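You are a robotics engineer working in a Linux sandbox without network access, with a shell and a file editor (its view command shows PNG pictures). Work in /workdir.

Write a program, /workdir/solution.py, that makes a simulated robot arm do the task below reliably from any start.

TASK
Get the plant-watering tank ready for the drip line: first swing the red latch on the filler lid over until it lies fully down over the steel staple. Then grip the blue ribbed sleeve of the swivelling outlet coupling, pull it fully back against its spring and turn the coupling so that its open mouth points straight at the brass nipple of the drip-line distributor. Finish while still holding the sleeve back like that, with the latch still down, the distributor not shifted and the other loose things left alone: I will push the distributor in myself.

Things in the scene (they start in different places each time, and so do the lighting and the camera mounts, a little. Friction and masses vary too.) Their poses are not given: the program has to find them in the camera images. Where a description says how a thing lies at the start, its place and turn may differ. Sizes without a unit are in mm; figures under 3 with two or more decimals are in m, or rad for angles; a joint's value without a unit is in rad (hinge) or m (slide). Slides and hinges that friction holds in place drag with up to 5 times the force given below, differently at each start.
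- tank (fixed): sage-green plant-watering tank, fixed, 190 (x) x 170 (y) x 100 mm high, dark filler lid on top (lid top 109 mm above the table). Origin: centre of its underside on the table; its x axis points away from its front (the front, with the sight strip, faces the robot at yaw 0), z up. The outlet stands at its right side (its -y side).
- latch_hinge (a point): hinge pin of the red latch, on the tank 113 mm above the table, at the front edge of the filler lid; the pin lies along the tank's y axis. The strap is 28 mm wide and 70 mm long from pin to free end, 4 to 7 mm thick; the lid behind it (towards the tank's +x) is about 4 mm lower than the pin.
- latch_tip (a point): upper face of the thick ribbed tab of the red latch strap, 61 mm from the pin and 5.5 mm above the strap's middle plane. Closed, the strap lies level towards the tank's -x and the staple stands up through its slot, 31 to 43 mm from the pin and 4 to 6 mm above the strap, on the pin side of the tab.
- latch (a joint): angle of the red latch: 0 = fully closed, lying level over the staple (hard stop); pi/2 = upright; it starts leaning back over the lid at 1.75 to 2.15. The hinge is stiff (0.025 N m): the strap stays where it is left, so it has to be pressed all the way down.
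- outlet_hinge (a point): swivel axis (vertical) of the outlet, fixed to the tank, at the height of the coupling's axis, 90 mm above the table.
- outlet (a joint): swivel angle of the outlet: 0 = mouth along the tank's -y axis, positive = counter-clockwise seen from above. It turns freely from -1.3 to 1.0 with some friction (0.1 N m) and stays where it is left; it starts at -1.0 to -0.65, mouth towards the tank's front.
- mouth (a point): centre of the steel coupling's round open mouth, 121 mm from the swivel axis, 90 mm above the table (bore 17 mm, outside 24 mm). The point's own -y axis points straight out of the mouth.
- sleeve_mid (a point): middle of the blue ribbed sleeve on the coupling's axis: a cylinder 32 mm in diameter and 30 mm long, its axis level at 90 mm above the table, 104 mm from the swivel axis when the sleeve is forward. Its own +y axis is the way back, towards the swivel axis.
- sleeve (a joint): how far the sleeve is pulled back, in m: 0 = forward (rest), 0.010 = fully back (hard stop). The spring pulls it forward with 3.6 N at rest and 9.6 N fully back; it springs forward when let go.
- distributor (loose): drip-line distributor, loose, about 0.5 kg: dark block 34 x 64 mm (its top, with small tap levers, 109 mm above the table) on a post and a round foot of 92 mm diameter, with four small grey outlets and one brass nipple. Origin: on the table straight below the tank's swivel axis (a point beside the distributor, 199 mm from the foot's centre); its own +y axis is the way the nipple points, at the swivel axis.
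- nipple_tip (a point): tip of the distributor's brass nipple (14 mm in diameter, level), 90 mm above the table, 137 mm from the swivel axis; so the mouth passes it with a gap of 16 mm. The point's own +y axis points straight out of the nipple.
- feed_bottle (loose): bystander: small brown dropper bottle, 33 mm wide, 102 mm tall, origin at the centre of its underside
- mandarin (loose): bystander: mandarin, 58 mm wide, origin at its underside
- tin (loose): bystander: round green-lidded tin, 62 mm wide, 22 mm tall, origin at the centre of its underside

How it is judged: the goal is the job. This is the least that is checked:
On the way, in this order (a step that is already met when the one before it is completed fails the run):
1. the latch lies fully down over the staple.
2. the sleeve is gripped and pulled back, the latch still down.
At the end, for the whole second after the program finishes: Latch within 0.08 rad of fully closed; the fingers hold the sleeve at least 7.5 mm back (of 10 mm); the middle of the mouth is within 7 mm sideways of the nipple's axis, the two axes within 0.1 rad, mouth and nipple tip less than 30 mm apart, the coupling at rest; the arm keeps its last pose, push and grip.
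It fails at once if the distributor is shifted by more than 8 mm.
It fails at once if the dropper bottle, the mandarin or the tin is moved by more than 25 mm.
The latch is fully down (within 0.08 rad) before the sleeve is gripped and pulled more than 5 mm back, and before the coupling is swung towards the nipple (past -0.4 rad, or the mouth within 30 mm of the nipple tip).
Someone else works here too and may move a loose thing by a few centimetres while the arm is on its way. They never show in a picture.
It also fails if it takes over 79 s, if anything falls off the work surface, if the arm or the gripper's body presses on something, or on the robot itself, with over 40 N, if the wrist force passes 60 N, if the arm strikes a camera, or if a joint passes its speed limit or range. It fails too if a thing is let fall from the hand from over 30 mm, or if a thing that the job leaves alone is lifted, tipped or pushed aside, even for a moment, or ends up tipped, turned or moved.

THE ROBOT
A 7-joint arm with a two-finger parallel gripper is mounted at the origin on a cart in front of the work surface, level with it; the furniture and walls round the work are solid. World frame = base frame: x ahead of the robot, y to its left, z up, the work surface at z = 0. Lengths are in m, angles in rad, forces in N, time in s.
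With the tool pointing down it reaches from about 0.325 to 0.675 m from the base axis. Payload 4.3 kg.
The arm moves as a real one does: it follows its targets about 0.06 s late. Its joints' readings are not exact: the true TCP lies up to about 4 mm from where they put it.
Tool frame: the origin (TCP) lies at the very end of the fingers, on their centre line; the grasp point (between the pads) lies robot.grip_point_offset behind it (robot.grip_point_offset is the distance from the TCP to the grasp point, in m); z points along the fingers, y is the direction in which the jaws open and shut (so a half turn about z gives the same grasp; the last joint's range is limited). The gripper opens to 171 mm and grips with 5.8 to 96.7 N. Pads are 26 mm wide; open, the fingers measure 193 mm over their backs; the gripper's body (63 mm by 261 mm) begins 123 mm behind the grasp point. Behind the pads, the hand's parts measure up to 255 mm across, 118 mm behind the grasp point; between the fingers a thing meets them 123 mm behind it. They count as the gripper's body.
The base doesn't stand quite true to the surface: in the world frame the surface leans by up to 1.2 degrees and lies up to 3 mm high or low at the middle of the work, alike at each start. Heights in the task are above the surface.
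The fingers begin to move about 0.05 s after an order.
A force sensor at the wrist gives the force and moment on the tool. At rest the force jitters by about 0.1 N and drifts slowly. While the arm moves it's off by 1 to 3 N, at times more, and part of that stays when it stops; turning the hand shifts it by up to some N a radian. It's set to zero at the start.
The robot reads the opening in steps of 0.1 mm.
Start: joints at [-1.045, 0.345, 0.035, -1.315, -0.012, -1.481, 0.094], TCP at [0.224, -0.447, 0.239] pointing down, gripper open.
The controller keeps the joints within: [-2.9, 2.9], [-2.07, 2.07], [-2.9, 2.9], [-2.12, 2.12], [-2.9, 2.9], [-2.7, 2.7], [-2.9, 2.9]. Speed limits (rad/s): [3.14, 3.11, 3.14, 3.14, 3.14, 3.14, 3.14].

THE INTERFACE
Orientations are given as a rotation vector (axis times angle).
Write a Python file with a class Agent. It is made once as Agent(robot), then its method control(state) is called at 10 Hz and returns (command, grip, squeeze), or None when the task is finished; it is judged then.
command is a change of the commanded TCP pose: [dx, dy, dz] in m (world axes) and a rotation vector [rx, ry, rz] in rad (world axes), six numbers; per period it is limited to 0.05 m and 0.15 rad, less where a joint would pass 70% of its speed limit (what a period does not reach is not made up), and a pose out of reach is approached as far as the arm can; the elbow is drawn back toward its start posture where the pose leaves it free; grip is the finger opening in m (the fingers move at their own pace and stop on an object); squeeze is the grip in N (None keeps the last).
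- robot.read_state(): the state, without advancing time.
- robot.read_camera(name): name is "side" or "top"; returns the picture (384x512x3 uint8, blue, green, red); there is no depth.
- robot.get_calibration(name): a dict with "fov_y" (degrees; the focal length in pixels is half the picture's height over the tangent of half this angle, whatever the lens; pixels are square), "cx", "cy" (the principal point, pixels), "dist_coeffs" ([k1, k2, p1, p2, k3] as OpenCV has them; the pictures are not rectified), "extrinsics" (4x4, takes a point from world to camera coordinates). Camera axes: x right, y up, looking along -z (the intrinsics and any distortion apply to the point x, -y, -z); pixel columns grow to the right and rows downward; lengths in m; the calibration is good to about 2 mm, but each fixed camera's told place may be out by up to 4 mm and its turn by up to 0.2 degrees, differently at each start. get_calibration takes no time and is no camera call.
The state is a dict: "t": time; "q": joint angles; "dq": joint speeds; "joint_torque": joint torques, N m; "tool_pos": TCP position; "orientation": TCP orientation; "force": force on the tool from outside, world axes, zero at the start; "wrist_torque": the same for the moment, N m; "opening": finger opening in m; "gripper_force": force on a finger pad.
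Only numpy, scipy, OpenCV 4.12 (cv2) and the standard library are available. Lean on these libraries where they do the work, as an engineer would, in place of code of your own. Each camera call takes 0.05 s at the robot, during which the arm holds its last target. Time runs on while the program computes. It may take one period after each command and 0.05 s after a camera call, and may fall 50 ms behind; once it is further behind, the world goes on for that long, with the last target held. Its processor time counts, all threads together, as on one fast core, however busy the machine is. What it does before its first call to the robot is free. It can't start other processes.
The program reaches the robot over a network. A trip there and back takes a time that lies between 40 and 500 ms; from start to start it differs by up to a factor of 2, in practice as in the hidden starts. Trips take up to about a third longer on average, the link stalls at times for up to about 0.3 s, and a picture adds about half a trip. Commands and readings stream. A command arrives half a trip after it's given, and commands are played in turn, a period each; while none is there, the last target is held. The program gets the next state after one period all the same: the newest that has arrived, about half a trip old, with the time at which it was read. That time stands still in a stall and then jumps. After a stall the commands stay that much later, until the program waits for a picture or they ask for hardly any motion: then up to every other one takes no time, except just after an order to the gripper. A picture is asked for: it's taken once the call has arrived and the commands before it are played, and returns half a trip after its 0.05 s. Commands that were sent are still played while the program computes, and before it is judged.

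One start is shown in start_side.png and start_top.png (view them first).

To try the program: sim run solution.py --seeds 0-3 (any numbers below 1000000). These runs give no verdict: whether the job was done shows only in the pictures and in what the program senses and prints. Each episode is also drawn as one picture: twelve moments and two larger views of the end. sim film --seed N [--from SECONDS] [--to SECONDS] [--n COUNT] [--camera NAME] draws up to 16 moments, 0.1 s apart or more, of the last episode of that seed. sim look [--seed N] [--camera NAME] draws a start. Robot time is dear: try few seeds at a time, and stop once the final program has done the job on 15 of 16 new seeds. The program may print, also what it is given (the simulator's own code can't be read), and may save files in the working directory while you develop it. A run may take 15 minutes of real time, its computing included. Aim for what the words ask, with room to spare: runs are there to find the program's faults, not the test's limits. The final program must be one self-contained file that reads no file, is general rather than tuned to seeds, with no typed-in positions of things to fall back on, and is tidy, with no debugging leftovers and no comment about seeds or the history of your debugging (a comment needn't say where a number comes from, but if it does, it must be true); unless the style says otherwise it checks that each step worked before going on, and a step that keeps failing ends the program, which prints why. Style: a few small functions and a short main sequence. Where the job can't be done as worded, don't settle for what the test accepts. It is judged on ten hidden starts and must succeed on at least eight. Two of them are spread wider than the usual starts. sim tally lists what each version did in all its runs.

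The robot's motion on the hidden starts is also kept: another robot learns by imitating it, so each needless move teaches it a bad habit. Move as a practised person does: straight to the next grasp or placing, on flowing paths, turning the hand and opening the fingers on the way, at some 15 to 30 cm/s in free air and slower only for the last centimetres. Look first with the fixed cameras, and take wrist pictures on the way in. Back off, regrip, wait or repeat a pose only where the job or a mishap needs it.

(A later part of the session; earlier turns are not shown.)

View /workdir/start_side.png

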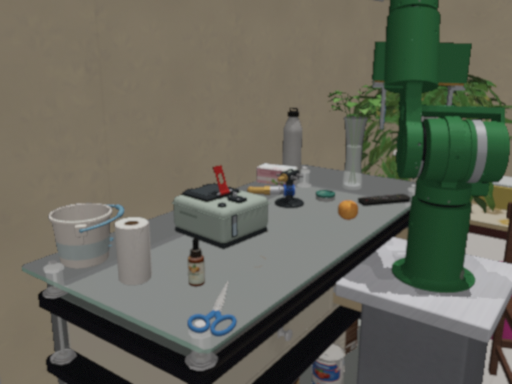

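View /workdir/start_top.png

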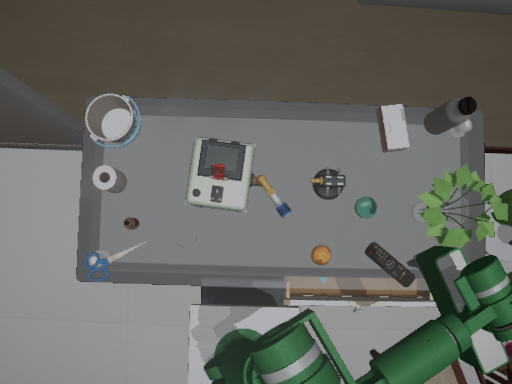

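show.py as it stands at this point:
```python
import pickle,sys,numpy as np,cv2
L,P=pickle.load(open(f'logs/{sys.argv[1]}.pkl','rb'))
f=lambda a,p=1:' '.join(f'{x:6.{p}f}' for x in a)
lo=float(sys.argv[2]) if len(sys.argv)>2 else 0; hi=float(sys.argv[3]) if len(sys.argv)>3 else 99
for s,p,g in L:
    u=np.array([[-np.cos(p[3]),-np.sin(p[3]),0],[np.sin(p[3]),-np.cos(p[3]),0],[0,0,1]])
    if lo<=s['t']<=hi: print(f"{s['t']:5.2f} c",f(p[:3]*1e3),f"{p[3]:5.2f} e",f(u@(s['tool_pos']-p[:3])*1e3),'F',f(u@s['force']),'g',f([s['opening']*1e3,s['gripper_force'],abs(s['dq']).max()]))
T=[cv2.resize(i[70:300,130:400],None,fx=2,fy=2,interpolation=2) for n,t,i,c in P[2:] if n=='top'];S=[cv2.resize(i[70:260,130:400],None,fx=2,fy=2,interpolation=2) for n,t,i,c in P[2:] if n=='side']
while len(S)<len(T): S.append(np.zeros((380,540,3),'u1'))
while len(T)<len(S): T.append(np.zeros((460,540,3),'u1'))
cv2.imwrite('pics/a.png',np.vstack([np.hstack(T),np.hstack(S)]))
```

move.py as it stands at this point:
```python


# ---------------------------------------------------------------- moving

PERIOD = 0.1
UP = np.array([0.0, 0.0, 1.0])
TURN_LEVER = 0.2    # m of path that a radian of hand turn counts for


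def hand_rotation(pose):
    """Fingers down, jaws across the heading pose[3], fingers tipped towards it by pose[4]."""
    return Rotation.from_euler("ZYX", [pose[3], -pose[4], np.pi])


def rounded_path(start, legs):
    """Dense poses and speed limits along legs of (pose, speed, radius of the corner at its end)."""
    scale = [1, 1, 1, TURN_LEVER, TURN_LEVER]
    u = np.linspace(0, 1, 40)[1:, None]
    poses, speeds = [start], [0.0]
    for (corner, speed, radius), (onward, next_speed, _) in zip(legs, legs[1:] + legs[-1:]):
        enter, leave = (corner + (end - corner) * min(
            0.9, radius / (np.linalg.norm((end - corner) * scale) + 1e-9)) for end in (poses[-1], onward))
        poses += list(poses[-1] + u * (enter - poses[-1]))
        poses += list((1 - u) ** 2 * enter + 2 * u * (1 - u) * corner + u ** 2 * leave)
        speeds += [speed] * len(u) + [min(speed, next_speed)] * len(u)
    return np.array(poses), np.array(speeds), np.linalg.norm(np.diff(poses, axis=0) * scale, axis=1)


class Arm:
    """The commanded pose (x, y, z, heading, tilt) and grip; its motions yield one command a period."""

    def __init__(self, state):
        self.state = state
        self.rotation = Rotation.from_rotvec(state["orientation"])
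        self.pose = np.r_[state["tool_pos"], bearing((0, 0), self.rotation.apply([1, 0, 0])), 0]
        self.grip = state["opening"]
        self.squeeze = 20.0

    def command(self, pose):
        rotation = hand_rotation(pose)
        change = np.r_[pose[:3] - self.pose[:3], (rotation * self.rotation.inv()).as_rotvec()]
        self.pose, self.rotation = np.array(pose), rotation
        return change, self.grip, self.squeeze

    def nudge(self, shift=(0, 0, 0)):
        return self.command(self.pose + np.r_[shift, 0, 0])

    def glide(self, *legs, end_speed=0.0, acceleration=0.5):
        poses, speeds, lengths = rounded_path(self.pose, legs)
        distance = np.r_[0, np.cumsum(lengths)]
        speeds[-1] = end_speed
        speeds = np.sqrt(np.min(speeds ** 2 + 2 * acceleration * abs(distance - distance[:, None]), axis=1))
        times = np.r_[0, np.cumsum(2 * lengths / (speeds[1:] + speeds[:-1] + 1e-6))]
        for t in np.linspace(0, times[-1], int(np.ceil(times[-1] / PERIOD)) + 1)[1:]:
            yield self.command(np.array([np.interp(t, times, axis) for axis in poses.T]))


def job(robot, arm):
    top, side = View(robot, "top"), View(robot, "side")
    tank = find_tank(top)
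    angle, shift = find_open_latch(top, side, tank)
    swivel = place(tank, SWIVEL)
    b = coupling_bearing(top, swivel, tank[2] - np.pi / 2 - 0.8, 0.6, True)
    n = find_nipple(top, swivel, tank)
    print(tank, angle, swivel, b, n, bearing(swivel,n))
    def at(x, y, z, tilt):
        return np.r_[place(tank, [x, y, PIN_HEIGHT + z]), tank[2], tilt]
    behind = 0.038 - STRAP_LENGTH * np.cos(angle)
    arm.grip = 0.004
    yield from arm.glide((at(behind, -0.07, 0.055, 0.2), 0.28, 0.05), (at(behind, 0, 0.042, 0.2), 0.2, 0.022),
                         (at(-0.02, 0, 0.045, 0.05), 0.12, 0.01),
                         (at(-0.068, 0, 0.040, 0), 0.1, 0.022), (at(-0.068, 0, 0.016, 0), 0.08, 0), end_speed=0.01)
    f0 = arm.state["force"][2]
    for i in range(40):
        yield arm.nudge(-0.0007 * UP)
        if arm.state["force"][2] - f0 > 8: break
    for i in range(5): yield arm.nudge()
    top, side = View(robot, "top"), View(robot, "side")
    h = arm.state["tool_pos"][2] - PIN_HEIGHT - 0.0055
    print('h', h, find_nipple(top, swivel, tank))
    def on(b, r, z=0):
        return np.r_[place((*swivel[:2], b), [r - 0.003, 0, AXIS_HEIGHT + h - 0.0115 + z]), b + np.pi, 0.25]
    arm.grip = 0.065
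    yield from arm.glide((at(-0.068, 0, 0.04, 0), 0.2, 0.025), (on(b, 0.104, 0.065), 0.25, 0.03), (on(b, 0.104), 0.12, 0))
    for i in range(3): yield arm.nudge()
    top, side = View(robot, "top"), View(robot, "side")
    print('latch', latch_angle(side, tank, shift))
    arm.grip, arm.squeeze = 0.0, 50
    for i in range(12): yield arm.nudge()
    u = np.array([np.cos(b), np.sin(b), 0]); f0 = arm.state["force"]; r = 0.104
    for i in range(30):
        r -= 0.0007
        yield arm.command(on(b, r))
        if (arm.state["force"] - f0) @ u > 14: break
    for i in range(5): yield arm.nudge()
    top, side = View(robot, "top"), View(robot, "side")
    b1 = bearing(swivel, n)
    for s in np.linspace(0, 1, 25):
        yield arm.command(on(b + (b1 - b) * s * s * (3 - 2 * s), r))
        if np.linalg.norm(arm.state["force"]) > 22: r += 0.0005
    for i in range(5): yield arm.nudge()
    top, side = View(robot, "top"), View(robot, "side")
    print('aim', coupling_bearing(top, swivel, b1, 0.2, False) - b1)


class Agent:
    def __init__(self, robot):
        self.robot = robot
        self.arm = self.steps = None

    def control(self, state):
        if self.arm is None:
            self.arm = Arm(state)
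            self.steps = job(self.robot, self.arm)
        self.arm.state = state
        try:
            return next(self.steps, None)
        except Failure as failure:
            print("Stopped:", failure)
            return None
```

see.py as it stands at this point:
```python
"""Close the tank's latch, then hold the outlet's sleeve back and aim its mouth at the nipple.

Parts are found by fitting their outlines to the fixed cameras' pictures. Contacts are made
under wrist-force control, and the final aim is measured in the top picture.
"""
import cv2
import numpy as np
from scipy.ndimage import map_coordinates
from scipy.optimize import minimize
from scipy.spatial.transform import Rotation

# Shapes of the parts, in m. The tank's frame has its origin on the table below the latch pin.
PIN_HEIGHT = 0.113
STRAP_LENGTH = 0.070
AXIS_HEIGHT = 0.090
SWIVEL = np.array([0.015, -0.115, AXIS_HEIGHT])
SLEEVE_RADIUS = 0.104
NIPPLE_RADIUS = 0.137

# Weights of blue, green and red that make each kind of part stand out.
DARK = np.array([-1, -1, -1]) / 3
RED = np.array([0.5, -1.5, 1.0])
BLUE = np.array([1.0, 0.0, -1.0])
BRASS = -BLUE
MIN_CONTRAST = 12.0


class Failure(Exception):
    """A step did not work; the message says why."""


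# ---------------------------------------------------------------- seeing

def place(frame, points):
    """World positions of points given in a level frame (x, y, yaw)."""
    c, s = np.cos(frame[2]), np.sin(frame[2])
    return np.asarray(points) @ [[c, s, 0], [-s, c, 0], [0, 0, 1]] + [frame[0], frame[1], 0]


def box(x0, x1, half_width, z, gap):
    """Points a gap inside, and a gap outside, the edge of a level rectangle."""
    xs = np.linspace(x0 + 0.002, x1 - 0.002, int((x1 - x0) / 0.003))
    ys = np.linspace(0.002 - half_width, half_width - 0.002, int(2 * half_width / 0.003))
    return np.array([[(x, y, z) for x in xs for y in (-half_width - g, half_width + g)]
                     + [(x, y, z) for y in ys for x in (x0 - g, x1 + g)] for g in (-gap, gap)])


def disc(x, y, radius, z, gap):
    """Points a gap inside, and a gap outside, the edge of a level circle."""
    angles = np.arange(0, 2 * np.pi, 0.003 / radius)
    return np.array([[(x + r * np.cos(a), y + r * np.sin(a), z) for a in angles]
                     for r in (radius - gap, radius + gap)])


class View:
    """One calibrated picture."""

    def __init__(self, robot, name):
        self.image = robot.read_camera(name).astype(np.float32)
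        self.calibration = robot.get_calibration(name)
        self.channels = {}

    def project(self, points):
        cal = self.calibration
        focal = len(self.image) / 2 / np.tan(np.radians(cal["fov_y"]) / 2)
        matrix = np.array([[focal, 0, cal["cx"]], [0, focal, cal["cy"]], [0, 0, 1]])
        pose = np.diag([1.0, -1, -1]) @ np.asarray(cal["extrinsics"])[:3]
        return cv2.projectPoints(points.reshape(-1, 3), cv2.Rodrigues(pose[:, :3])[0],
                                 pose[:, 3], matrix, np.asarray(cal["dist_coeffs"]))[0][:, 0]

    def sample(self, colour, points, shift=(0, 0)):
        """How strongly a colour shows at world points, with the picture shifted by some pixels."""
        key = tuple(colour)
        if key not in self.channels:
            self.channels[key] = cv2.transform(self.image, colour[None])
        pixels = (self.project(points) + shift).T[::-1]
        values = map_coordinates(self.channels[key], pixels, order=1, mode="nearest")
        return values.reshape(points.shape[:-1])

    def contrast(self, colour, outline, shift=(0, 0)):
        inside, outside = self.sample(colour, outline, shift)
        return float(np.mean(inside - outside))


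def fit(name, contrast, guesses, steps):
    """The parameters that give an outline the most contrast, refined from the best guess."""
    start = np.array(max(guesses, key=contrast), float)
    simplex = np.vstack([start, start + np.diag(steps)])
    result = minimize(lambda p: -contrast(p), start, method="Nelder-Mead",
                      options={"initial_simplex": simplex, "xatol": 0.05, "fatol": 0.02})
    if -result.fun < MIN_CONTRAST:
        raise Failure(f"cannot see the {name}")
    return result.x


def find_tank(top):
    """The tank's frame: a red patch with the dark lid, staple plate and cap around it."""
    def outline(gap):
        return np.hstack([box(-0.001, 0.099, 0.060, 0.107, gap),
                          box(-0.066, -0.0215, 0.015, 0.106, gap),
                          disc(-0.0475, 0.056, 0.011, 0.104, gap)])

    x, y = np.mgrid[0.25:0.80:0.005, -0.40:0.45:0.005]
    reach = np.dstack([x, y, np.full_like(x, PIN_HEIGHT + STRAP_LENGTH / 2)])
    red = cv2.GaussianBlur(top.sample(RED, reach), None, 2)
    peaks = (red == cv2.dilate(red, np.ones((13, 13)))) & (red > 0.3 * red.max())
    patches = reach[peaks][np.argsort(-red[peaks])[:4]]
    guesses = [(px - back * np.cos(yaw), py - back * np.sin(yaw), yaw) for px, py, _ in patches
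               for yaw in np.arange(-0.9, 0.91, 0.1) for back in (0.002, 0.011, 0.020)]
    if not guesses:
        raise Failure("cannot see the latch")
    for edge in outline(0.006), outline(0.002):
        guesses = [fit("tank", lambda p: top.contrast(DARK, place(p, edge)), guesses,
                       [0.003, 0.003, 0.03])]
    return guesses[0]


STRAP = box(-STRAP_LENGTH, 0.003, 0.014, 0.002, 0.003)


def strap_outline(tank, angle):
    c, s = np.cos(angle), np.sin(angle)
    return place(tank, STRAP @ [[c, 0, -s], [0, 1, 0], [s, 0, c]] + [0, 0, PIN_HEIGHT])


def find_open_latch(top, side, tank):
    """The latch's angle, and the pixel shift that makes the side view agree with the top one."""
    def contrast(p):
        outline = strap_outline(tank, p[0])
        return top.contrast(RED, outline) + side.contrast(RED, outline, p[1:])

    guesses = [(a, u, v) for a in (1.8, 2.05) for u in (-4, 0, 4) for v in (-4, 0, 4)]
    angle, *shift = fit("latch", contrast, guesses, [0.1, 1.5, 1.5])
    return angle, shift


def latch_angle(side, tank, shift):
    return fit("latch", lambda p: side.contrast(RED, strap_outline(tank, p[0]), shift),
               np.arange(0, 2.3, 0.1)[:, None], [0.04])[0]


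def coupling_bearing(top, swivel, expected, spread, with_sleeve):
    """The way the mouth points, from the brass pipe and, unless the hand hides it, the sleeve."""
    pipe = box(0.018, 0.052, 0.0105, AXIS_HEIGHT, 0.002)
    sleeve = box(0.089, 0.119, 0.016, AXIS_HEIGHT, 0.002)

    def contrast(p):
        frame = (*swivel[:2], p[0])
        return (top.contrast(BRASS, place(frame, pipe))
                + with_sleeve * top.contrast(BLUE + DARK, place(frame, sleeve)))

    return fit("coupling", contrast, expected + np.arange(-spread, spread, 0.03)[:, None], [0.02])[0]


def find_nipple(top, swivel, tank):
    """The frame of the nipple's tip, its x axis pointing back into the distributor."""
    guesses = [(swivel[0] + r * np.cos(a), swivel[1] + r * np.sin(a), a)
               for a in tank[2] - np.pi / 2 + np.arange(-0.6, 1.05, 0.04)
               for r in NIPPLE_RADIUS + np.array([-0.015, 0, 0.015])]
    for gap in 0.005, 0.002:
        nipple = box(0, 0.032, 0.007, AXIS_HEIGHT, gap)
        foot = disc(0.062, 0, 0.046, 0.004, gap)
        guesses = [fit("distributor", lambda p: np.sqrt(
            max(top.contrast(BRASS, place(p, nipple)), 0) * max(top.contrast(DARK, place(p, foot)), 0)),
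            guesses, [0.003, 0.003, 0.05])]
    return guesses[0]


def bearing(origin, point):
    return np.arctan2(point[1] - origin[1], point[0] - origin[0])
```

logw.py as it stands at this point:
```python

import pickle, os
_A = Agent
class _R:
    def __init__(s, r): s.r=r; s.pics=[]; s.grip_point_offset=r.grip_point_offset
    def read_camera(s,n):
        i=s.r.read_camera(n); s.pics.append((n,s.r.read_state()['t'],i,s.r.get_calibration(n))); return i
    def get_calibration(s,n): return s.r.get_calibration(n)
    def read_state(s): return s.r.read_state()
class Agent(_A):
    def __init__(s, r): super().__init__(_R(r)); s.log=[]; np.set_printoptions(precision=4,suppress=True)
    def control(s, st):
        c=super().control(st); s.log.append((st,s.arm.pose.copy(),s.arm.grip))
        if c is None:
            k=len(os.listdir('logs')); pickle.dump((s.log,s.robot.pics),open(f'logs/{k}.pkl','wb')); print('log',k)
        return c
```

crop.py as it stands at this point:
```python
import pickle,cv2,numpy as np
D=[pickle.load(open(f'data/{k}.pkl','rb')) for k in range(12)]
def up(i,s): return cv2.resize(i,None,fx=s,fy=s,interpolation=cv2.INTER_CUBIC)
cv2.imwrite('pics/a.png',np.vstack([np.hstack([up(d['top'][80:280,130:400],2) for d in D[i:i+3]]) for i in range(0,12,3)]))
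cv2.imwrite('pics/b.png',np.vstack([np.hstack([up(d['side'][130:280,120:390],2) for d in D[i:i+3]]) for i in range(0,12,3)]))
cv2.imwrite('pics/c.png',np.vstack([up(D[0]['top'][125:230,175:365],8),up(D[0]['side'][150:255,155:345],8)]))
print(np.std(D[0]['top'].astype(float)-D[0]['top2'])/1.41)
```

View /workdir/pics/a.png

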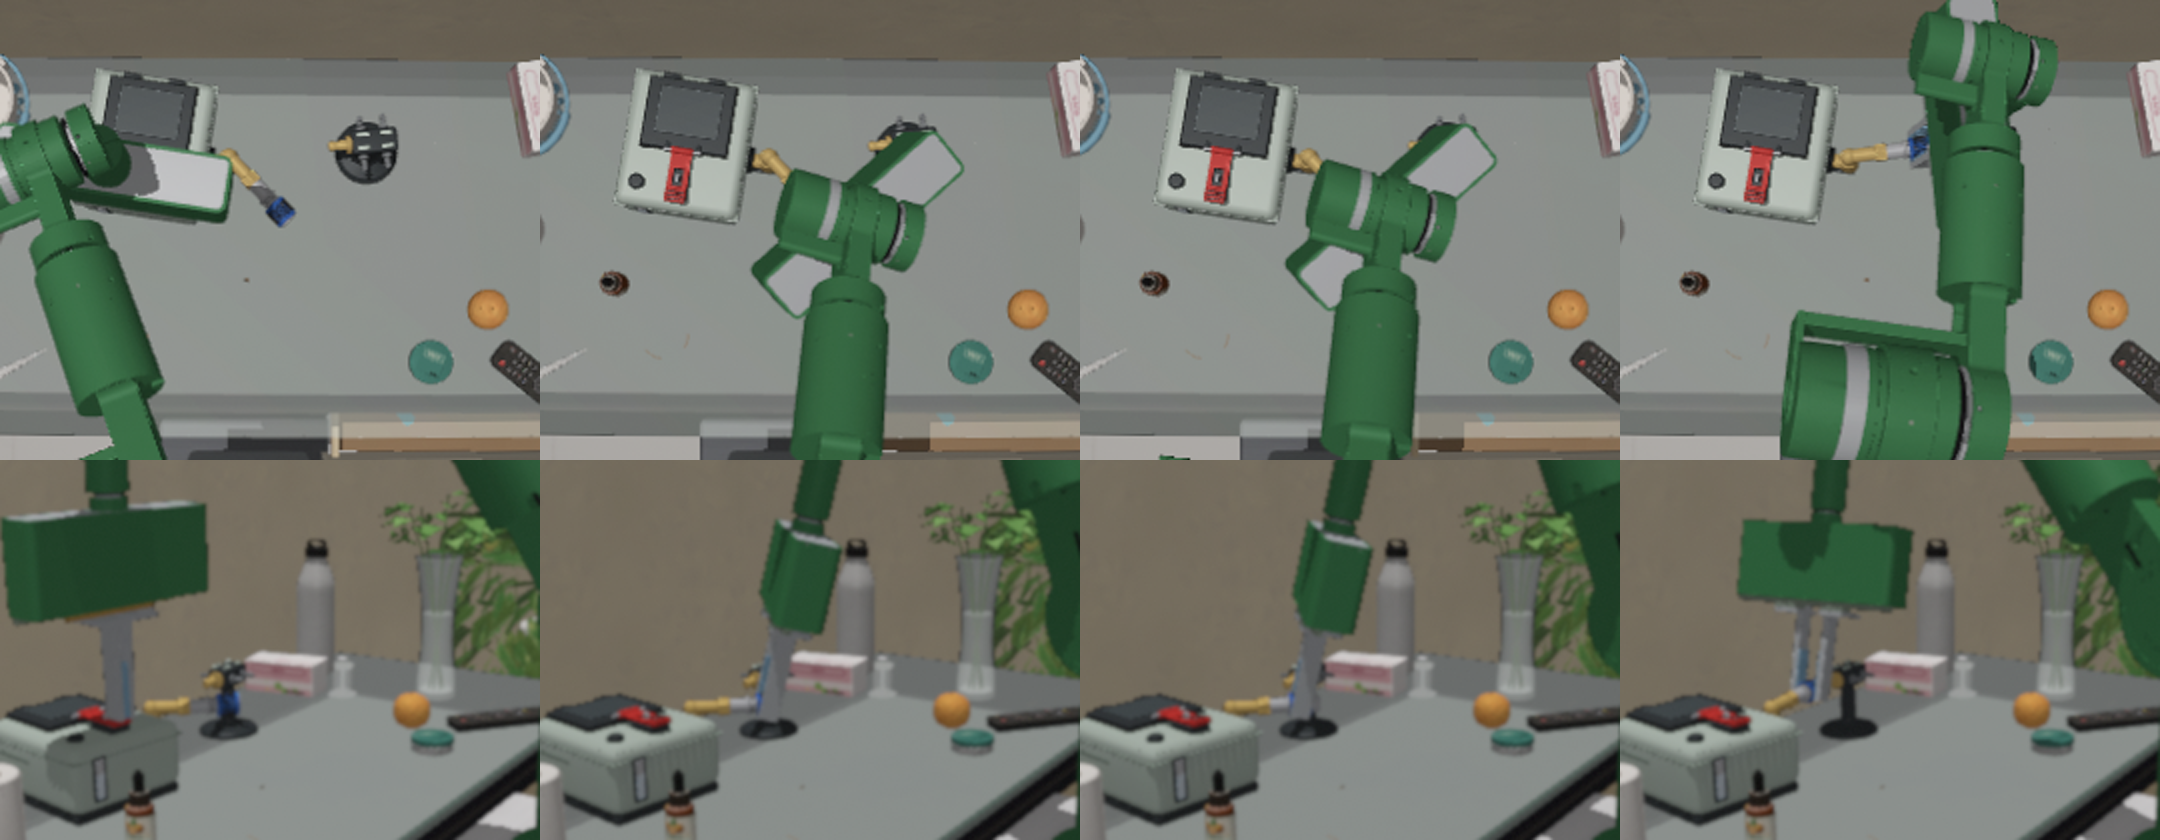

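```bash
cd /workdir; python3 - <<'E'
s=open('move.py').read()
a=s.index('def job('); b=s.index('class Agent')
s=s[:a].rstrip()+'''

    def push(self, direction, force, speed, lead, travel):
        """Advance until resisted with a force, never more than a lead ahead of the latest reading."""
        start = self.pose[:3]
        for _ in range(60):
            if self.load(-direction) > force:
                return True
            if (self.pose[:3] - start) @ direction > travel:
                break
            ahead = (self.pose[:3] - self.state["tool_pos"]) @ direction
            yield self.nudge(direction * np.clip(lead - ahead, 0.0002, speed * PERIOD))
        return False

    def load(self, direction):
        return (self.state["force"] - self.tare) @ direction


# ---------------------------------------------------------------- the job

TAB_HEIGHT = PIN_HEIGHT + 0.0055
PRESS_RADIUS = 0.068    # puts the fingertips on the tab and clear of the staple
PRESS_FORCE = 9.0
PULL_FORCE = 18.0       # about twice the spring's force at the hard stop
SQUEEZE = 55.0
OPENING = 0.070
SLEEVE_TILT = 0.35      # leans the hand out of the top camera's view of the coupling
HAND_LENGTH = 0.33
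EASY_REACH = 0.53
AIM_TOLERANCE = 0.015
ATTEMPTS = 3


def close_latch(arm, tank, angle):
    """Sweep the strap over with shut fingers and press its tab; returns how much higher it felt."""
    def at(x, y, z, tilt=0.0):
        return np.r_[place(tank, [x, y, TAB_HEIGHT + z]), tank[2], tilt, 0]

    if angle > 0.7:
        behind = 0.038 - STRAP_LENGTH * min(np.cos(angle), 0)
        legs = [(at(behind, -0.07, 0.050, 0.2), 0.30, 0.05), (at(behind, 0, 0.036, 0.2), 0.20, 0.022),
                (at(-0.02, 0, 0.040, 0.05), 0.13, 0.01), (at(-PRESS_RADIUS, 0, 0.035), 0.11, 0.022)]
    else:
        legs = [(at(-PRESS_RADIUS, 0, 0.065), 0.25, 0.02)]
    arm.grip = 0.004
    yield from arm.glide(*legs, (at(-PRESS_RADIUS, 0, 0.005), 0.08, 0), end_speed=0.01)
    if not (yield from arm.push(-UP, PRESS_FORCE, speed=0.012, lead=0.0045, travel=0.020)):
        raise Failure("the fingers felt no stop under the latch")
    yield arm.nudge()
    return arm.state["tool_pos"][2] - TAB_HEIGHT


def aim_bearing(top, swivel, tank):
    """The way the mouth has to point to face the nipple."""
    nipple = find_nipple(top, swivel, tank)
    aim = bearing(swivel, nipple)
    if abs(nipple[2] - aim) > 0.15 or not 0.126 < np.linalg.norm((nipple - swivel)[:2]) < 0.151:
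        raise Failure("the distributor stands where the mouth cannot line up with its nipple")
    return aim


class Hold:
    """Where the pads hold the sleeve, in polar coordinates about the swivel axis."""

    def __init__(self, swivel, angle, aim, height, pad_offset):
        self.swivel, self.angle, self.height, self.pad_offset = swivel, angle, height, pad_offset
        self.radius = SLEEVE_RADIUS
        # Far out, the hand rolls round the sleeve towards the base: in reach and clear of the wall.
        wrist_x = swivel[0] + (SLEEVE_RADIUS + HAND_LENGTH * SLEEVE_TILT) * np.cos(aim)
        self.roll = np.clip((wrist_x - EASY_REACH) / HAND_LENGTH, 0, 0.45)

    def outward(self):
        return np.array([np.cos(self.angle), np.sin(self.angle), 0])

    def pose(self, standoff=0.0):
        pose = np.r_[self.swivel[:2], self.height, self.angle + np.pi, SLEEVE_TILT, -self.roll]
        pose[:3] += (self.radius * self.outward()
                     + hand_rotation(pose).apply([0, 0, self.pad_offset - standoff]))
        return pose


def reach_sleeve(arm, hold):
    """Rise clear of the latch, come down astride the sleeve and start closing the fingers."""
    rise = arm.pose + np.r_[0, 0, max(TAB_HEIGHT + 0.04 - arm.pose[2], 0), 0, 0, 0]
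    path = arm.glide((rise, 0.20, 0.025), (hold.pose(0.075), 0.28, 0.03), (hold.pose(), 0.13, 0))
    for command in path:
        yield command
        if arm.pose[2] > TAB_HEIGHT + 0.012:
            arm.grip = OPENING
    arm.grip, arm.squeeze = 0.0, SQUEEZE
    yield arm.nudge()


def pull_sleeve(arm, hold):
    """Once the fingers have closed on the sleeve, draw it to its stop; returns whether it got there."""
    arm.tare = arm.state["force"]
    for _ in range(15):
        if arm.state["gripper_force"] > 0.7 * SQUEEZE:
            break
        yield arm.nudge()
    if not sleeve_in_hand(arm):
        return False
    start, felt = arm.pose[:3], arm.state["tool_pos"]
    stopped = yield from arm.push(-hold.outward(), PULL_FORCE - 3, speed=0.018, lead=0.010, travel=0.028)
    hold.radius += (arm.pose[:3] - start) @ hold.outward()
    return stopped and sleeve_in_hand(arm) and (felt - arm.state["tool_pos"]) @ hold.outward() > 0.007


def sleeve_in_hand(arm):
    return 0.028 < arm.state["opening"] < 0.036


def let_go(arm, hold):
    arm.grip, arm.tare = OPENING, np.zeros(3)
    hold.radius = SLEEVE_RADIUS
    yield from arm.glide((hold.pose(), 0.05, 0))
    for _ in range(3):
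        yield arm.nudge()
    yield from arm.glide((hold.pose(0.11), 0.2, 0))


def swing(arm, hold, turn):
    """Turn the coupling smoothly, keeping up the pull and giving way to vertical load."""
    count = int(np.ceil((0.5 + abs(turn) / 0.7) / PERIOD))
    shares = (1 - np.cos(np.linspace(0, np.pi, count + 1)[1:])) / 2
    for angle in hold.angle + turn * np.r_[shares, 1]:
        hold.radius += 7e-5 * np.clip(arm.load(hold.outward()) - PULL_FORCE, -10, 20)
        hold.height += 3e-5 * arm.load(UP)
        hold.angle = angle
        if not sleeve_in_hand(arm) or np.linalg.norm(arm.state["force"]) > 48:
            raise Failure("the sleeve slipped out or the coupling jammed while turning")
        yield arm.command(hold.pose())


def aim_coupling(robot, arm, hold, aim):
    """Swing to just short of the nipple, then close the gap that the top camera shows."""
    turn = aim - hold.angle - 0.03
    for _ in range(6):
        yield from swing(arm, hold, turn)
        angle, pulled = held_coupling(View(robot, "top"), hold.swivel, hold.angle)
        turn, pull = aim - angle, arm.load(hold.outward())
        status = f"aim off by {turn:.3f} rad, sleeve {pulled * 1000:.1f} mm back under {pull:.0f} N"
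        if abs(turn) < AIM_TOLERANCE and pulled > 0.007 and pull > PULL_FORCE - 4:
            return status
    raise Failure(f"the coupling would not settle: {status}")


def job(robot, arm):
    top, side = View(robot, "top"), View(robot, "side")
    tank = find_tank(top)
    swivel = place(tank, SWIVEL)
    latch, shift = find_open_latch(top, side, tank)
    aim = aim_bearing(top, swivel, tank)
    outlet = free_coupling(top, swivel, tank)
    for _ in range(ATTEMPTS):
        if latch > LATCH_DOWN:
            height = AXIS_HEIGHT + (yield from close_latch(arm, tank, latch))
            aim = aim_bearing(View(robot, "top"), swivel, tank)
        hold = Hold(swivel, outlet, aim, height, robot.grip_point_offset)
        yield from reach_sleeve(arm, hold)
        latch = latch_angle(View(robot, "side"), tank, shift)
        if latch <= LATCH_DOWN and (yield from pull_sleeve(arm, hold)):
            print("Ready: latch down,", (yield from aim_coupling(robot, arm, hold, aim)))
            return
        yield from let_go(arm, hold)
    raise Failure("the latch would not stay down" if latch > LATCH_DOWN else "the sleeve would not pull back")


'''+s[b:]
s=s.replace('AIM_TOLERANCE = ','LATCH_DOWN = 0.08\nAIM_TOLERANCE = ')
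s=s.replace('''fingers tipped towards it by pose[4]."""
    return Rotation.from_euler("ZYX", [pose[3], -pose[4], np.pi])''','''tipped along it by pose[4], rolled by pose[5]."""
    return Rotation.from_euler("ZXY", [pose[3], pose[5], -pose[4]]) * Rotation.from_rotvec([np.pi, 0, 0])''')
s=s.replace('TURN_LEVER, TURN_LEVER]','TURN_LEVER, TURN_LEVER, TURN_LEVER]').replace('[1, 0, 0])), 0]','[1, 0, 0])), 0, 0]').replace('shift, 0, 0]','shift, 0, 0, 0]').replace('heading, tilt)','heading, tilt, roll)').replace('self.squeeze = 20.0','self.squeeze = 20.0\n        self.tare = np.zeros(3)')
open('move.py','w').write(s)
s=open('see.py').read()
a=s.index('def coupling_bearing'); b=s.index('def find_nipple')
s=s[:a]+'''PIPE = box(0.018, 0.052, 0.0105, AXIS_HEIGHT, 0.002)
SLEEVE = box(0.089, 0.119, 0.016, AXIS_HEIGHT, 0.002)


def free_coupling(top, swivel, tank):
    """The way the mouth points before the coupling is touched."""
    def contrast(p):
        frame = (*swivel[:2], p[0])
        return top.contrast(BRASS, place(frame, PIPE)) + top.contrast(BLUE + DARK, place(frame, SLEEVE))

    return fit("coupling", contrast, tank[2] - np.pi / 2 + np.arange(-1.3, -0.3, 0.03)[:, None], [0.02])[0]


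def held_coupling(top, swivel, expected):
    angle = fit("coupling", lambda p: top.contrast(BRASS, place((*swivel[:2], p[0]), PIPE)),
                expected + np.arange(-0.2, 0.2, 0.02)[:, None], [0.02])[0]
    return angle, 0.01


'''+s[b:]
s=s.replace('"xatol": 0.05, "fatol": 0.02','"xatol": 0.001, "fatol": 0.02').replace('0.014, 0.002, 0.003)','0.014, 0.0, 0.003)')
open('see.py','w').write(s)
s=open('logw.py').read()
s=s.replace("        if c is None:\n","        if c is None:\n            s.robot.read_camera('side')\n")
s+='''
def _w(n):
    f=globals()[n]
    def g(*a):
        r=f(*a); print(n,np.hstack([np.ravel(x) for x in r]) if isinstance(r,tuple) else np.round(r,4),end='; '); return r
    globals()[n]=g
for _n in 'find_tank find_nipple latch_angle held_coupling aim_bearing'.split(): _w(_n)
'''
open('logw.py','w').write(s)
E
cat see.py move.py logw.py > dev.py; for s in 0 3 7 9; do sim run dev.py --seeds $s; done; python3 show.py 1 4.3
cat > zoom.py <<'E'
import pickle,sys,numpy as np,cv2,see
from see import *
def V(p):
    v=View.__new__(View); v.image=p[2].astype('f4'); v.calibration=p[3]; v.channels={}; return v
if __name__=='__main__':
  R=[]
  for k in sys.argv[1:]:
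    L,P=pickle.load(open(f'logs/{k}.pkl','rb')); tank=find_tank(V(P[0])); sw=place(tank,SWIVEL); n=find_nipple(V(P[0]),sw,tank); a=bearing(sw,n)
    sh=find_open_latch(V(P[0]),V(P[1]),tank)[1]
    row=[]
    for p,s,r in(([p for p in P if p[0]=='top'][-1],(0,0),.07),(P[-1],sh,.02)):
        v=V(p); c=v.project(place((*sw[:2],a),[r,0,.09]))[0].astype(int)-[55,25]
        i=cv2.resize(p[2][c[1]:c[1]+50,c[0]:c[0]+110],None,fx=8,fy=8,interpolation=2)
        for q in v.project(place((*sw[:2],a),[[r,0,.09] for r in(0,.052,.079,.109,.137)])): cv2.circle(i,tuple(((q+s-c+.5)*8).astype(int)),2,(0,0,255),-1)
        row.append(i)
    R.append(np.hstack(row))
  cv2.imwrite('pics/b.png',np.vstack(R))
E
python3 zoom.py 1 2 3 4
```

View /workdir/pics/b.png

```text
seed 0: ran (14.24 s, 0.11 s of it while the program computed)
  peaks (forces smoothed over 0.04 s; joint_speed as a share of its limit): {'wrist_N': 40.17, 'joint_speed': 0.49}
  printed:
    find_tank [ 0.5989  0.1467 -0.1449]; find_nipple [ 0.6108 -0.1056 -1.4495]; aim_bearing -1.471; find_nipple [ 0.6107 -0.1055 -1.4487]; aim_bearing -1.4713; latch_angle -0.0263; held_coupling [-1.4944  0.01  ]; held_coupling [-1.4631  0.01  ]; Ready: latch down, aim off by -0.008 rad, sleeve 10.0 mm back under 15 N
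    log 1
seed 0 drawn, picture: /workdir/pics/film_14_0.png
1 run
seed 3: ran (11.28 s, 0.11 s of it while the program computed)
  peaks (forces smoothed over 0.04 s; joint_speed as a share of its limit): {'wrist_N': 49.18, 'joint_speed': 0.58}
  printed:
    find_tank [0.514  0.1573 0.0574]; find_nipple [ 0.5341 -0.0938 -1.5764]; aim_bearing -1.5819; find_nipple [ 0.5341 -0.0938 -1.5756]; aim_bearing -1.582; latch_angle -0.025; Stopped: the sleeve slipped out or the coupling jammed while turning
    log 2
seed 3 drawn, picture: /workdir/pics/film_15_3.png
1 run
seed 7: ran (11.67 s, 0.1 s of it while the program computed)
  peaks (forces smoothed over 0.04 s; joint_speed as a share of its limit): {'wrist_N': 59.48, 'joint_speed': 0.36}
  printed:
    find_tank [ 0.5632  0.1692 -0.0726]; find_nipple [ 0.6017 -0.0799 -1.3252]; aim_bearing -1.3365; find_nipple [ 0.6017 -0.0799 -1.3255]; aim_bearing -1.3365; latch_angle -0.0225; Stopped: the sleeve slipped out or the coupling jammed while turning
    log 3
seed 7 drawn, picture: /workdir/pics/film_16_7.png
1 run
seed 9: ran (14.67 s, 0.1 s of it while the program computed)
  peaks (forces smoothed over 0.04 s; joint_speed as a share of its limit): {'wrist_N': 38.55, 'joint_speed': 0.65}
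  printed:
    find_tank [0.4832 0.0701 0.1218]; find_nipple [ 0.5742 -0.1644 -1.0858]; aim_bearing -1.1001; find_nipple [ 0.5742 -0.1644 -1.0856]; aim_bearing -1.1; latch_angle -0.0156; held_coupling [-1.1213  0.01  ]; held_coupling [-1.095  0.01 ]; Ready: latch down, aim off by -0.005 rad, sleeve 10.0 mm back under 17 N
    log 4
seed 9 drawn, picture: /workdir/pics/film_17_9.png
1 run
 4.35 c  559.7  152.5  156.5 -0.14 e  -23.4    0.7    1.7 F   -4.9    1.0   -5.4 g    4.0    2.6    0.1
 4.45 c  550.6  153.8  155.4 -0.14 e  -22.0    0.7    2.5 F   -2.3   -0.3   -0.7 g    4.0    1.0    0.2
 4.55 c  543.3  154.9  153.3 -0.14 e  -18.2    0.6    4.0 F   -2.2   -0.9   -0.5 g    4.0    0.8    0.2
 4.65 c  537.1  155.8  148.7 -0.14 e  -14.2    0.7    7.7 F   -0.2    0.4    0.8 g    4.0    0.5    0.2
 4.74 c  533.2  156.3  142.0 -0.14 e   -9.9    1.1   12.8 F   -0.5    0.8    1.9 g    4.0    0.6    0.2
 4.85 c  531.7  156.6  134.3 -0.14 e   -4.9    1.1   16.2 F   -0.4    1.2    1.2 g    4.0    0.6    0.2
 4.94 c  531.6  156.6  126.9 -0.14 e   -1.6    0.9   18.0 F   -0.8    0.6    1.9 g    4.0    0.6    0.2
 5.05 c  531.6  156.6  123.5 -0.14 e    0.6    0.8   15.3 F    3.6    2.0    2.8 g    4.0    1.3    0.2
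 5.15 c  531.6  156.6  123.3 -0.14 e    0.5    0.2    8.6 F    4.3    1.4    0.9 g    4.0    1.1    0.2
 5.25 c  531.6  156.6  122.1 -0.14 e    0.5    0.1    4.0 F    2.6    1.4    1.5 g    4.0    1.0    0.1
 5.35 c  531.6  156.6  120.9 -0.14 e    0.6    0.1    3.1 F    2.0   -0.6    2.1 g    4.0    0.9    0.1
 5.45 c  531.6  156.6  119.7 -0.14 e    0.6    0.1    3.2 F    2.7   -0.1    2.0 g    4.0    0.9    0.1
 5.55 c  531.6  156.6  118.5 -0.14 e    0.3    0.2    3.2 F    2.5   -0.1    2.3 g    4.0    0.9    0.1
 5.64 c  531.6  156.6  117.3 -0.14 e   -0.0    0.3    3.3 F    2.9    0.2    1.8 g    4.0    0.9    0.1
 5.75 c  531.6  156.6  116.1 -0.14 e   -0.2    0.3    3.4 F    3.4    0.8    3.6 g    4.0    1.8    0.1
 5.85 c  531.6  156.6  116.1 -0.14 e   -0.2    0.3    2.9 F    6.1    0.7   13.8 g    4.0    7.0    0.1
 5.95 c  531.6  156.6  118.5 -0.14 e   -0.2    0.2    0.2 F    7.7    0.9   19.8 g    4.0   10.0    0.0
 6.20 c  531.6  156.6  125.6 -0.14 e   -0.2    0.3   -7.0 F    6.7    0.3   20.6 g    4.0   10.4    0.0
 6.30 c  531.6  156.4  137.6 -0.14 e   -0.2    0.1  -18.6 F    6.1    1.9   10.9 g    4.0    5.8    0.0
 6.39 c  530.7  151.8  152.5 -0.12 e   -0.2   -4.3  -30.8 F    0.6    0.4   -1.3 g    4.0    0.0    0.2
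 6.49 c  528.3  139.0  157.5 -0.07 e   -1.1  -16.8  -26.7 F    1.6   -0.3   -1.5 g    4.0    0.0    0.3
 6.60 c  525.3  123.5  156.7  0.00 e   -4.5  -29.8  -10.2 F    1.6   -0.4    0.9 g   11.5    0.0    0.4
 6.70 c  521.8  105.1  155.7  0.08 e  -10.3  -36.7    1.3 F   -1.3    0.2    3.2 g   24.5    0.0    0.6
 6.80 c  518.1   85.9  154.7  0.17 e  -14.8  -39.2    3.0 F    1.1    0.3   -0.1 g   38.3    0.0    0.8
 6.90 c  514.4   66.7  153.6  0.26 e  -18.2  -39.4    2.2 F    1.7    0.0    1.9 g   52.1    0.0    0.9
 7.00 c  510.8   47.5  152.6  0.34 e  -21.8  -39.8    2.3 F    0.9   -0.6    0.6 g   65.4    0.0    1.0
 7.10 c  507.1   28.3  151.5  0.43 e  -25.6  -38.7    2.6 F    0.3   -0.5    1.1 g   69.5    0.0    1.1
 7.20 c  503.6    9.8  150.5  0.51 e  -28.5  -35.9    2.7 F    1.9   -0.6    0.3 g   69.9    0.0    1.2
 7.29 c  500.6   -5.7  149.7  0.58 e  -29.4  -30.6    3.2 F    2.2    0.0   -0.7 g   70.0    0.0    1.4
 7.40 c  498.3  -17.9  149.0  0.63 e  -24.9  -23.2    3.0 F    1.6   -0.7    1.4 g   70.0    0.0    1.5
 7.50 c  496.8  -27.1  147.9  0.67 e  -20.2  -17.7    3.6 F    2.0   -0.1   -0.1 g   70.0    0.0    1.5
 7.60 c  497.2  -35.2  143.1  0.71 e  -15.7  -15.1    7.9 F    1.7   -0.1   -1.0 g   70.0    0.0    1.4
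 7.69 c  500.6  -40.1  133.4  0.73 e   -9.9  -14.7   16.7 F    2.3   -1.1    0.6 g   70.0    0.0    1.3
 7.80 c  505.6  -41.0  122.0  0.74 e   -1.9  -11.8   25.3 F    1.7   -0.6    0.3 g   70.0    0.0    1.1
 7.90 c  511.0  -40.5  110.5  0.74 e    3.6   -8.0   30.8 F    1.7   -0.4    0.5 g   70.0    0.0    0.6
 7.99 c  516.3  -39.9   99.0  0.74 e    6.2   -6.9   32.9 F    3.2   -0.2   -0.3 g   70.0    0.0    0.3
 8.10 c  521.2  -39.3   88.4  0.74 e    6.2   -5.8   30.5 F    1.3    0.0    0.2 g   70.0    0.0    0.3
 8.20 c  524.2  -39.0   82.0  0.74 e    5.1   -3.9   25.3 F    1.6   -1.0   -0.2 g   70.0    0.0    0.3
 8.30 c  525.2  -38.9   79.8  0.74 e    2.7   -1.1   16.0 F    0.9    1.4   -0.6 g   70.0    0.0    0.3
 8.39 c  525.2  -38.9   79.8  0.74 e    0.7   -0.1    6.7 F    1.2    0.4   -0.3 g   70.0    0.0    0.2
 8.50 c  525.2  -38.9   79.8  0.74 e   -0.0    0.2    1.5 F    1.2    0.3   -1.0 g   70.0    0.0    0.1
 8.74 c  525.2  -38.9   79.8  0.74 e   -0.5    0.2    1.0 F    1.3    0.2   -0.3 g   44.9    0.0    0.0
 8.83 c  525.2  -38.9   79.8  0.74 e   -0.5   -0.2    0.7 F    2.6   -0.4   -5.7 g   32.3    9.8    0.0
 8.93 c  526.6  -37.6   79.8  0.74 e    1.4   -0.3    0.6 F   -2.1   -1.6    0.8 g   31.6   55.0    0.0
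 9.03 c  527.9  -36.4   79.8  0.74 e    3.3   -0.3    0.5 F   -4.2   -1.6    2.8 g   31.6   55.0    0.0
 9.14 c  529.2  -35.2   79.8  0.74 e    4.9   -0.2    0.3 F    5.4   -4.6   14.7 g   31.6   55.0    0.1
 9.24 c  530.6  -34.0   79.8  0.74 e    5.5   -0.2    0.3 F    6.0   -5.0   14.8 g   31.6   55.0    0.1
 9.34 c  531.9  -32.8   79.8  0.74 e    5.4   -0.2    0.3 F    6.8   -5.1   15.7 g   31.6   55.0    0.1
 9.44 c  533.2  -31.6   79.8  0.74 e    5.5   -0.2    0.3 F    8.2   -6.5   17.5 g   31.6   55.0    0.1
 9.54 c  534.5  -30.4   79.8  0.74 e    5.7   -0.1    0.3 F    8.7   -6.5   17.5 g   31.6   55.0    0.0
 9.64 c  535.9  -29.1   79.8  0.74 e    6.7   -0.1    0.3 F    9.8   -6.3   17.9 g   31.6   55.0    0.0
 9.74 c  537.2  -27.9   79.8  0.74 e    7.0    0.0    0.3 F   10.8   -7.6   18.7 g   31.6   55.0    0.1
 9.84 c  537.6  -28.3   80.5  0.75 e    5.5   -0.4   -0.5 F   18.8   -8.4   23.6 g   31.6   55.0    0.0
 9.94 c  538.6  -29.7   81.4  0.77 e    5.2   -1.5   -1.6 F   22.9  -11.0   29.2 g   31.7   55.0    0.0
10.03 c  540.4  -31.9   82.3  0.80 e    4.8   -4.2   -2.5 F   25.3  -11.1   28.8 g   31.7   55.0    0.1
10.14 c  543.5  -34.1   82.8  0.85 e    5.3   -7.8   -2.6 F   12.5   -9.5   13.8 g   31.6   55.0    0.4
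10.24 c  547.6  -36.5   83.0  0.90 e    5.6  -11.5   -2.6 F   10.2   -7.4    6.4 g   31.6   55.0    0.7
10.34 c  552.3  -39.0   83.0  0.97 e    6.3  -14.7   -2.5 F   10.6   -4.4   -0.3 g   31.6   55.1    0.9
10.44 c  557.8  -41.5   83.0  1.04 e    6.5  -16.9   -2.4 F    9.3   -5.5   -0.7 g   31.6   55.1    1.0
10.54 c  563.6  -43.7   83.0  1.11 e    6.5  -18.4   -2.4 F   10.1   -3.5   -0.6 g   31.6   55.1    1.1
10.64 c  569.7  -45.6   83.0  1.19 e    6.4  -19.4   -2.3 F   11.6   -4.1   -0.9 g   31.6   55.0    1.1
10.74 c  575.9  -47.0   83.1  1.27 e    6.4  -19.7   -2.3 F   11.1   -4.8   -0.1 g   31.6   55.0    1.0
10.84 c  582.0  -47.9   83.0  1.34 e    6.7  -19.6   -2.2 F   11.5   -6.2   -1.4 g   31.6   55.0    0.9
10.93 c  587.7  -48.3   83.1  1.42 e    7.0  -19.5   -2.2 F   11.6   -5.7   -0.2 g   31.6   55.0    0.8
11.04 c  592.8  -48.5   83.1  1.48 e    7.2  -17.7   -2.1 F   16.1   -7.0    0.0 g   31.6   55.0    0.7
11.13 c  597.2  -48.4   83.2  1.54 e    7.4  -16.6   -2.1 F   14.7   -8.1    1.1 g   31.6   55.0    0.6
11.23 c  600.7  -47.9   83.2  1.58 e    7.9  -14.4   -2.1 F   13.4   -7.7    1.2 g   31.6   55.0    0.5
11.34 c  603.3  -47.4   83.3  1.61 e    8.4  -11.5   -2.1 F   14.4   -6.9    1.0 g   31.6   55.0    0.4
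11.44 c  604.9  -47.1   83.3  1.63 e    8.7   -8.6   -2.1 F   16.0   -6.2    0.2 g   31.6   55.0    0.4
11.54 c  605.4  -46.9   83.4  1.64 e    8.9   -5.6   -2.2 F   16.5   -5.6    0.9 g   31.6   55.0    0.3
11.64 c  605.4  -46.7   83.5  1.64 e    9.0   -3.0   -2.3 F   16.8   -5.3    3.2 g   31.6   55.0    0.2
11.74 c  605.5  -46.5   83.6  1.64 e    9.2   -1.8   -2.3 F   16.3   -4.8    2.0 g   31.6   55.0    0.1
12.04 c  605.8  -46.3   83.6  1.65 e    9.3   -1.8   -2.2 F   16.5   -4.3   -2.2 g   31.6   55.0    0.0
12.14 c  606.3  -46.0   83.5  1.65 e    9.6   -2.3   -2.1 F   14.5   -3.2   -3.7 g   31.6   55.1    0.0
12.24 c  606.7  -45.5   83.4  1.66 e   10.0   -2.6   -2.1 F   13.8   -3.3   -2.7 g   31.6   55.1    0.0
12.34 c  607.0  -45.2   83.4  1.66 e   10.3   -2.4   -2.0 F   14.4   -3.5   -2.0 g   31.6   55.1    0.1
12.44 c  607.1  -44.9   83.4  1.66 e   10.6   -2.0   -2.0 F   14.8   -4.0   -1.2 g   31.6   55.1    0.0
12.54 c  607.0  -44.6   83.4  1.66 e   10.8   -1.6   -2.1 F   14.9   -3.4   -0.5 g   31.6   55.1    0.0
12.63 c  607.0  -44.6   83.4  1.66 e   10.8   -1.4   -2.1 F   15.7   -3.7   -0.4 g   31.6   55.1    0.0
```

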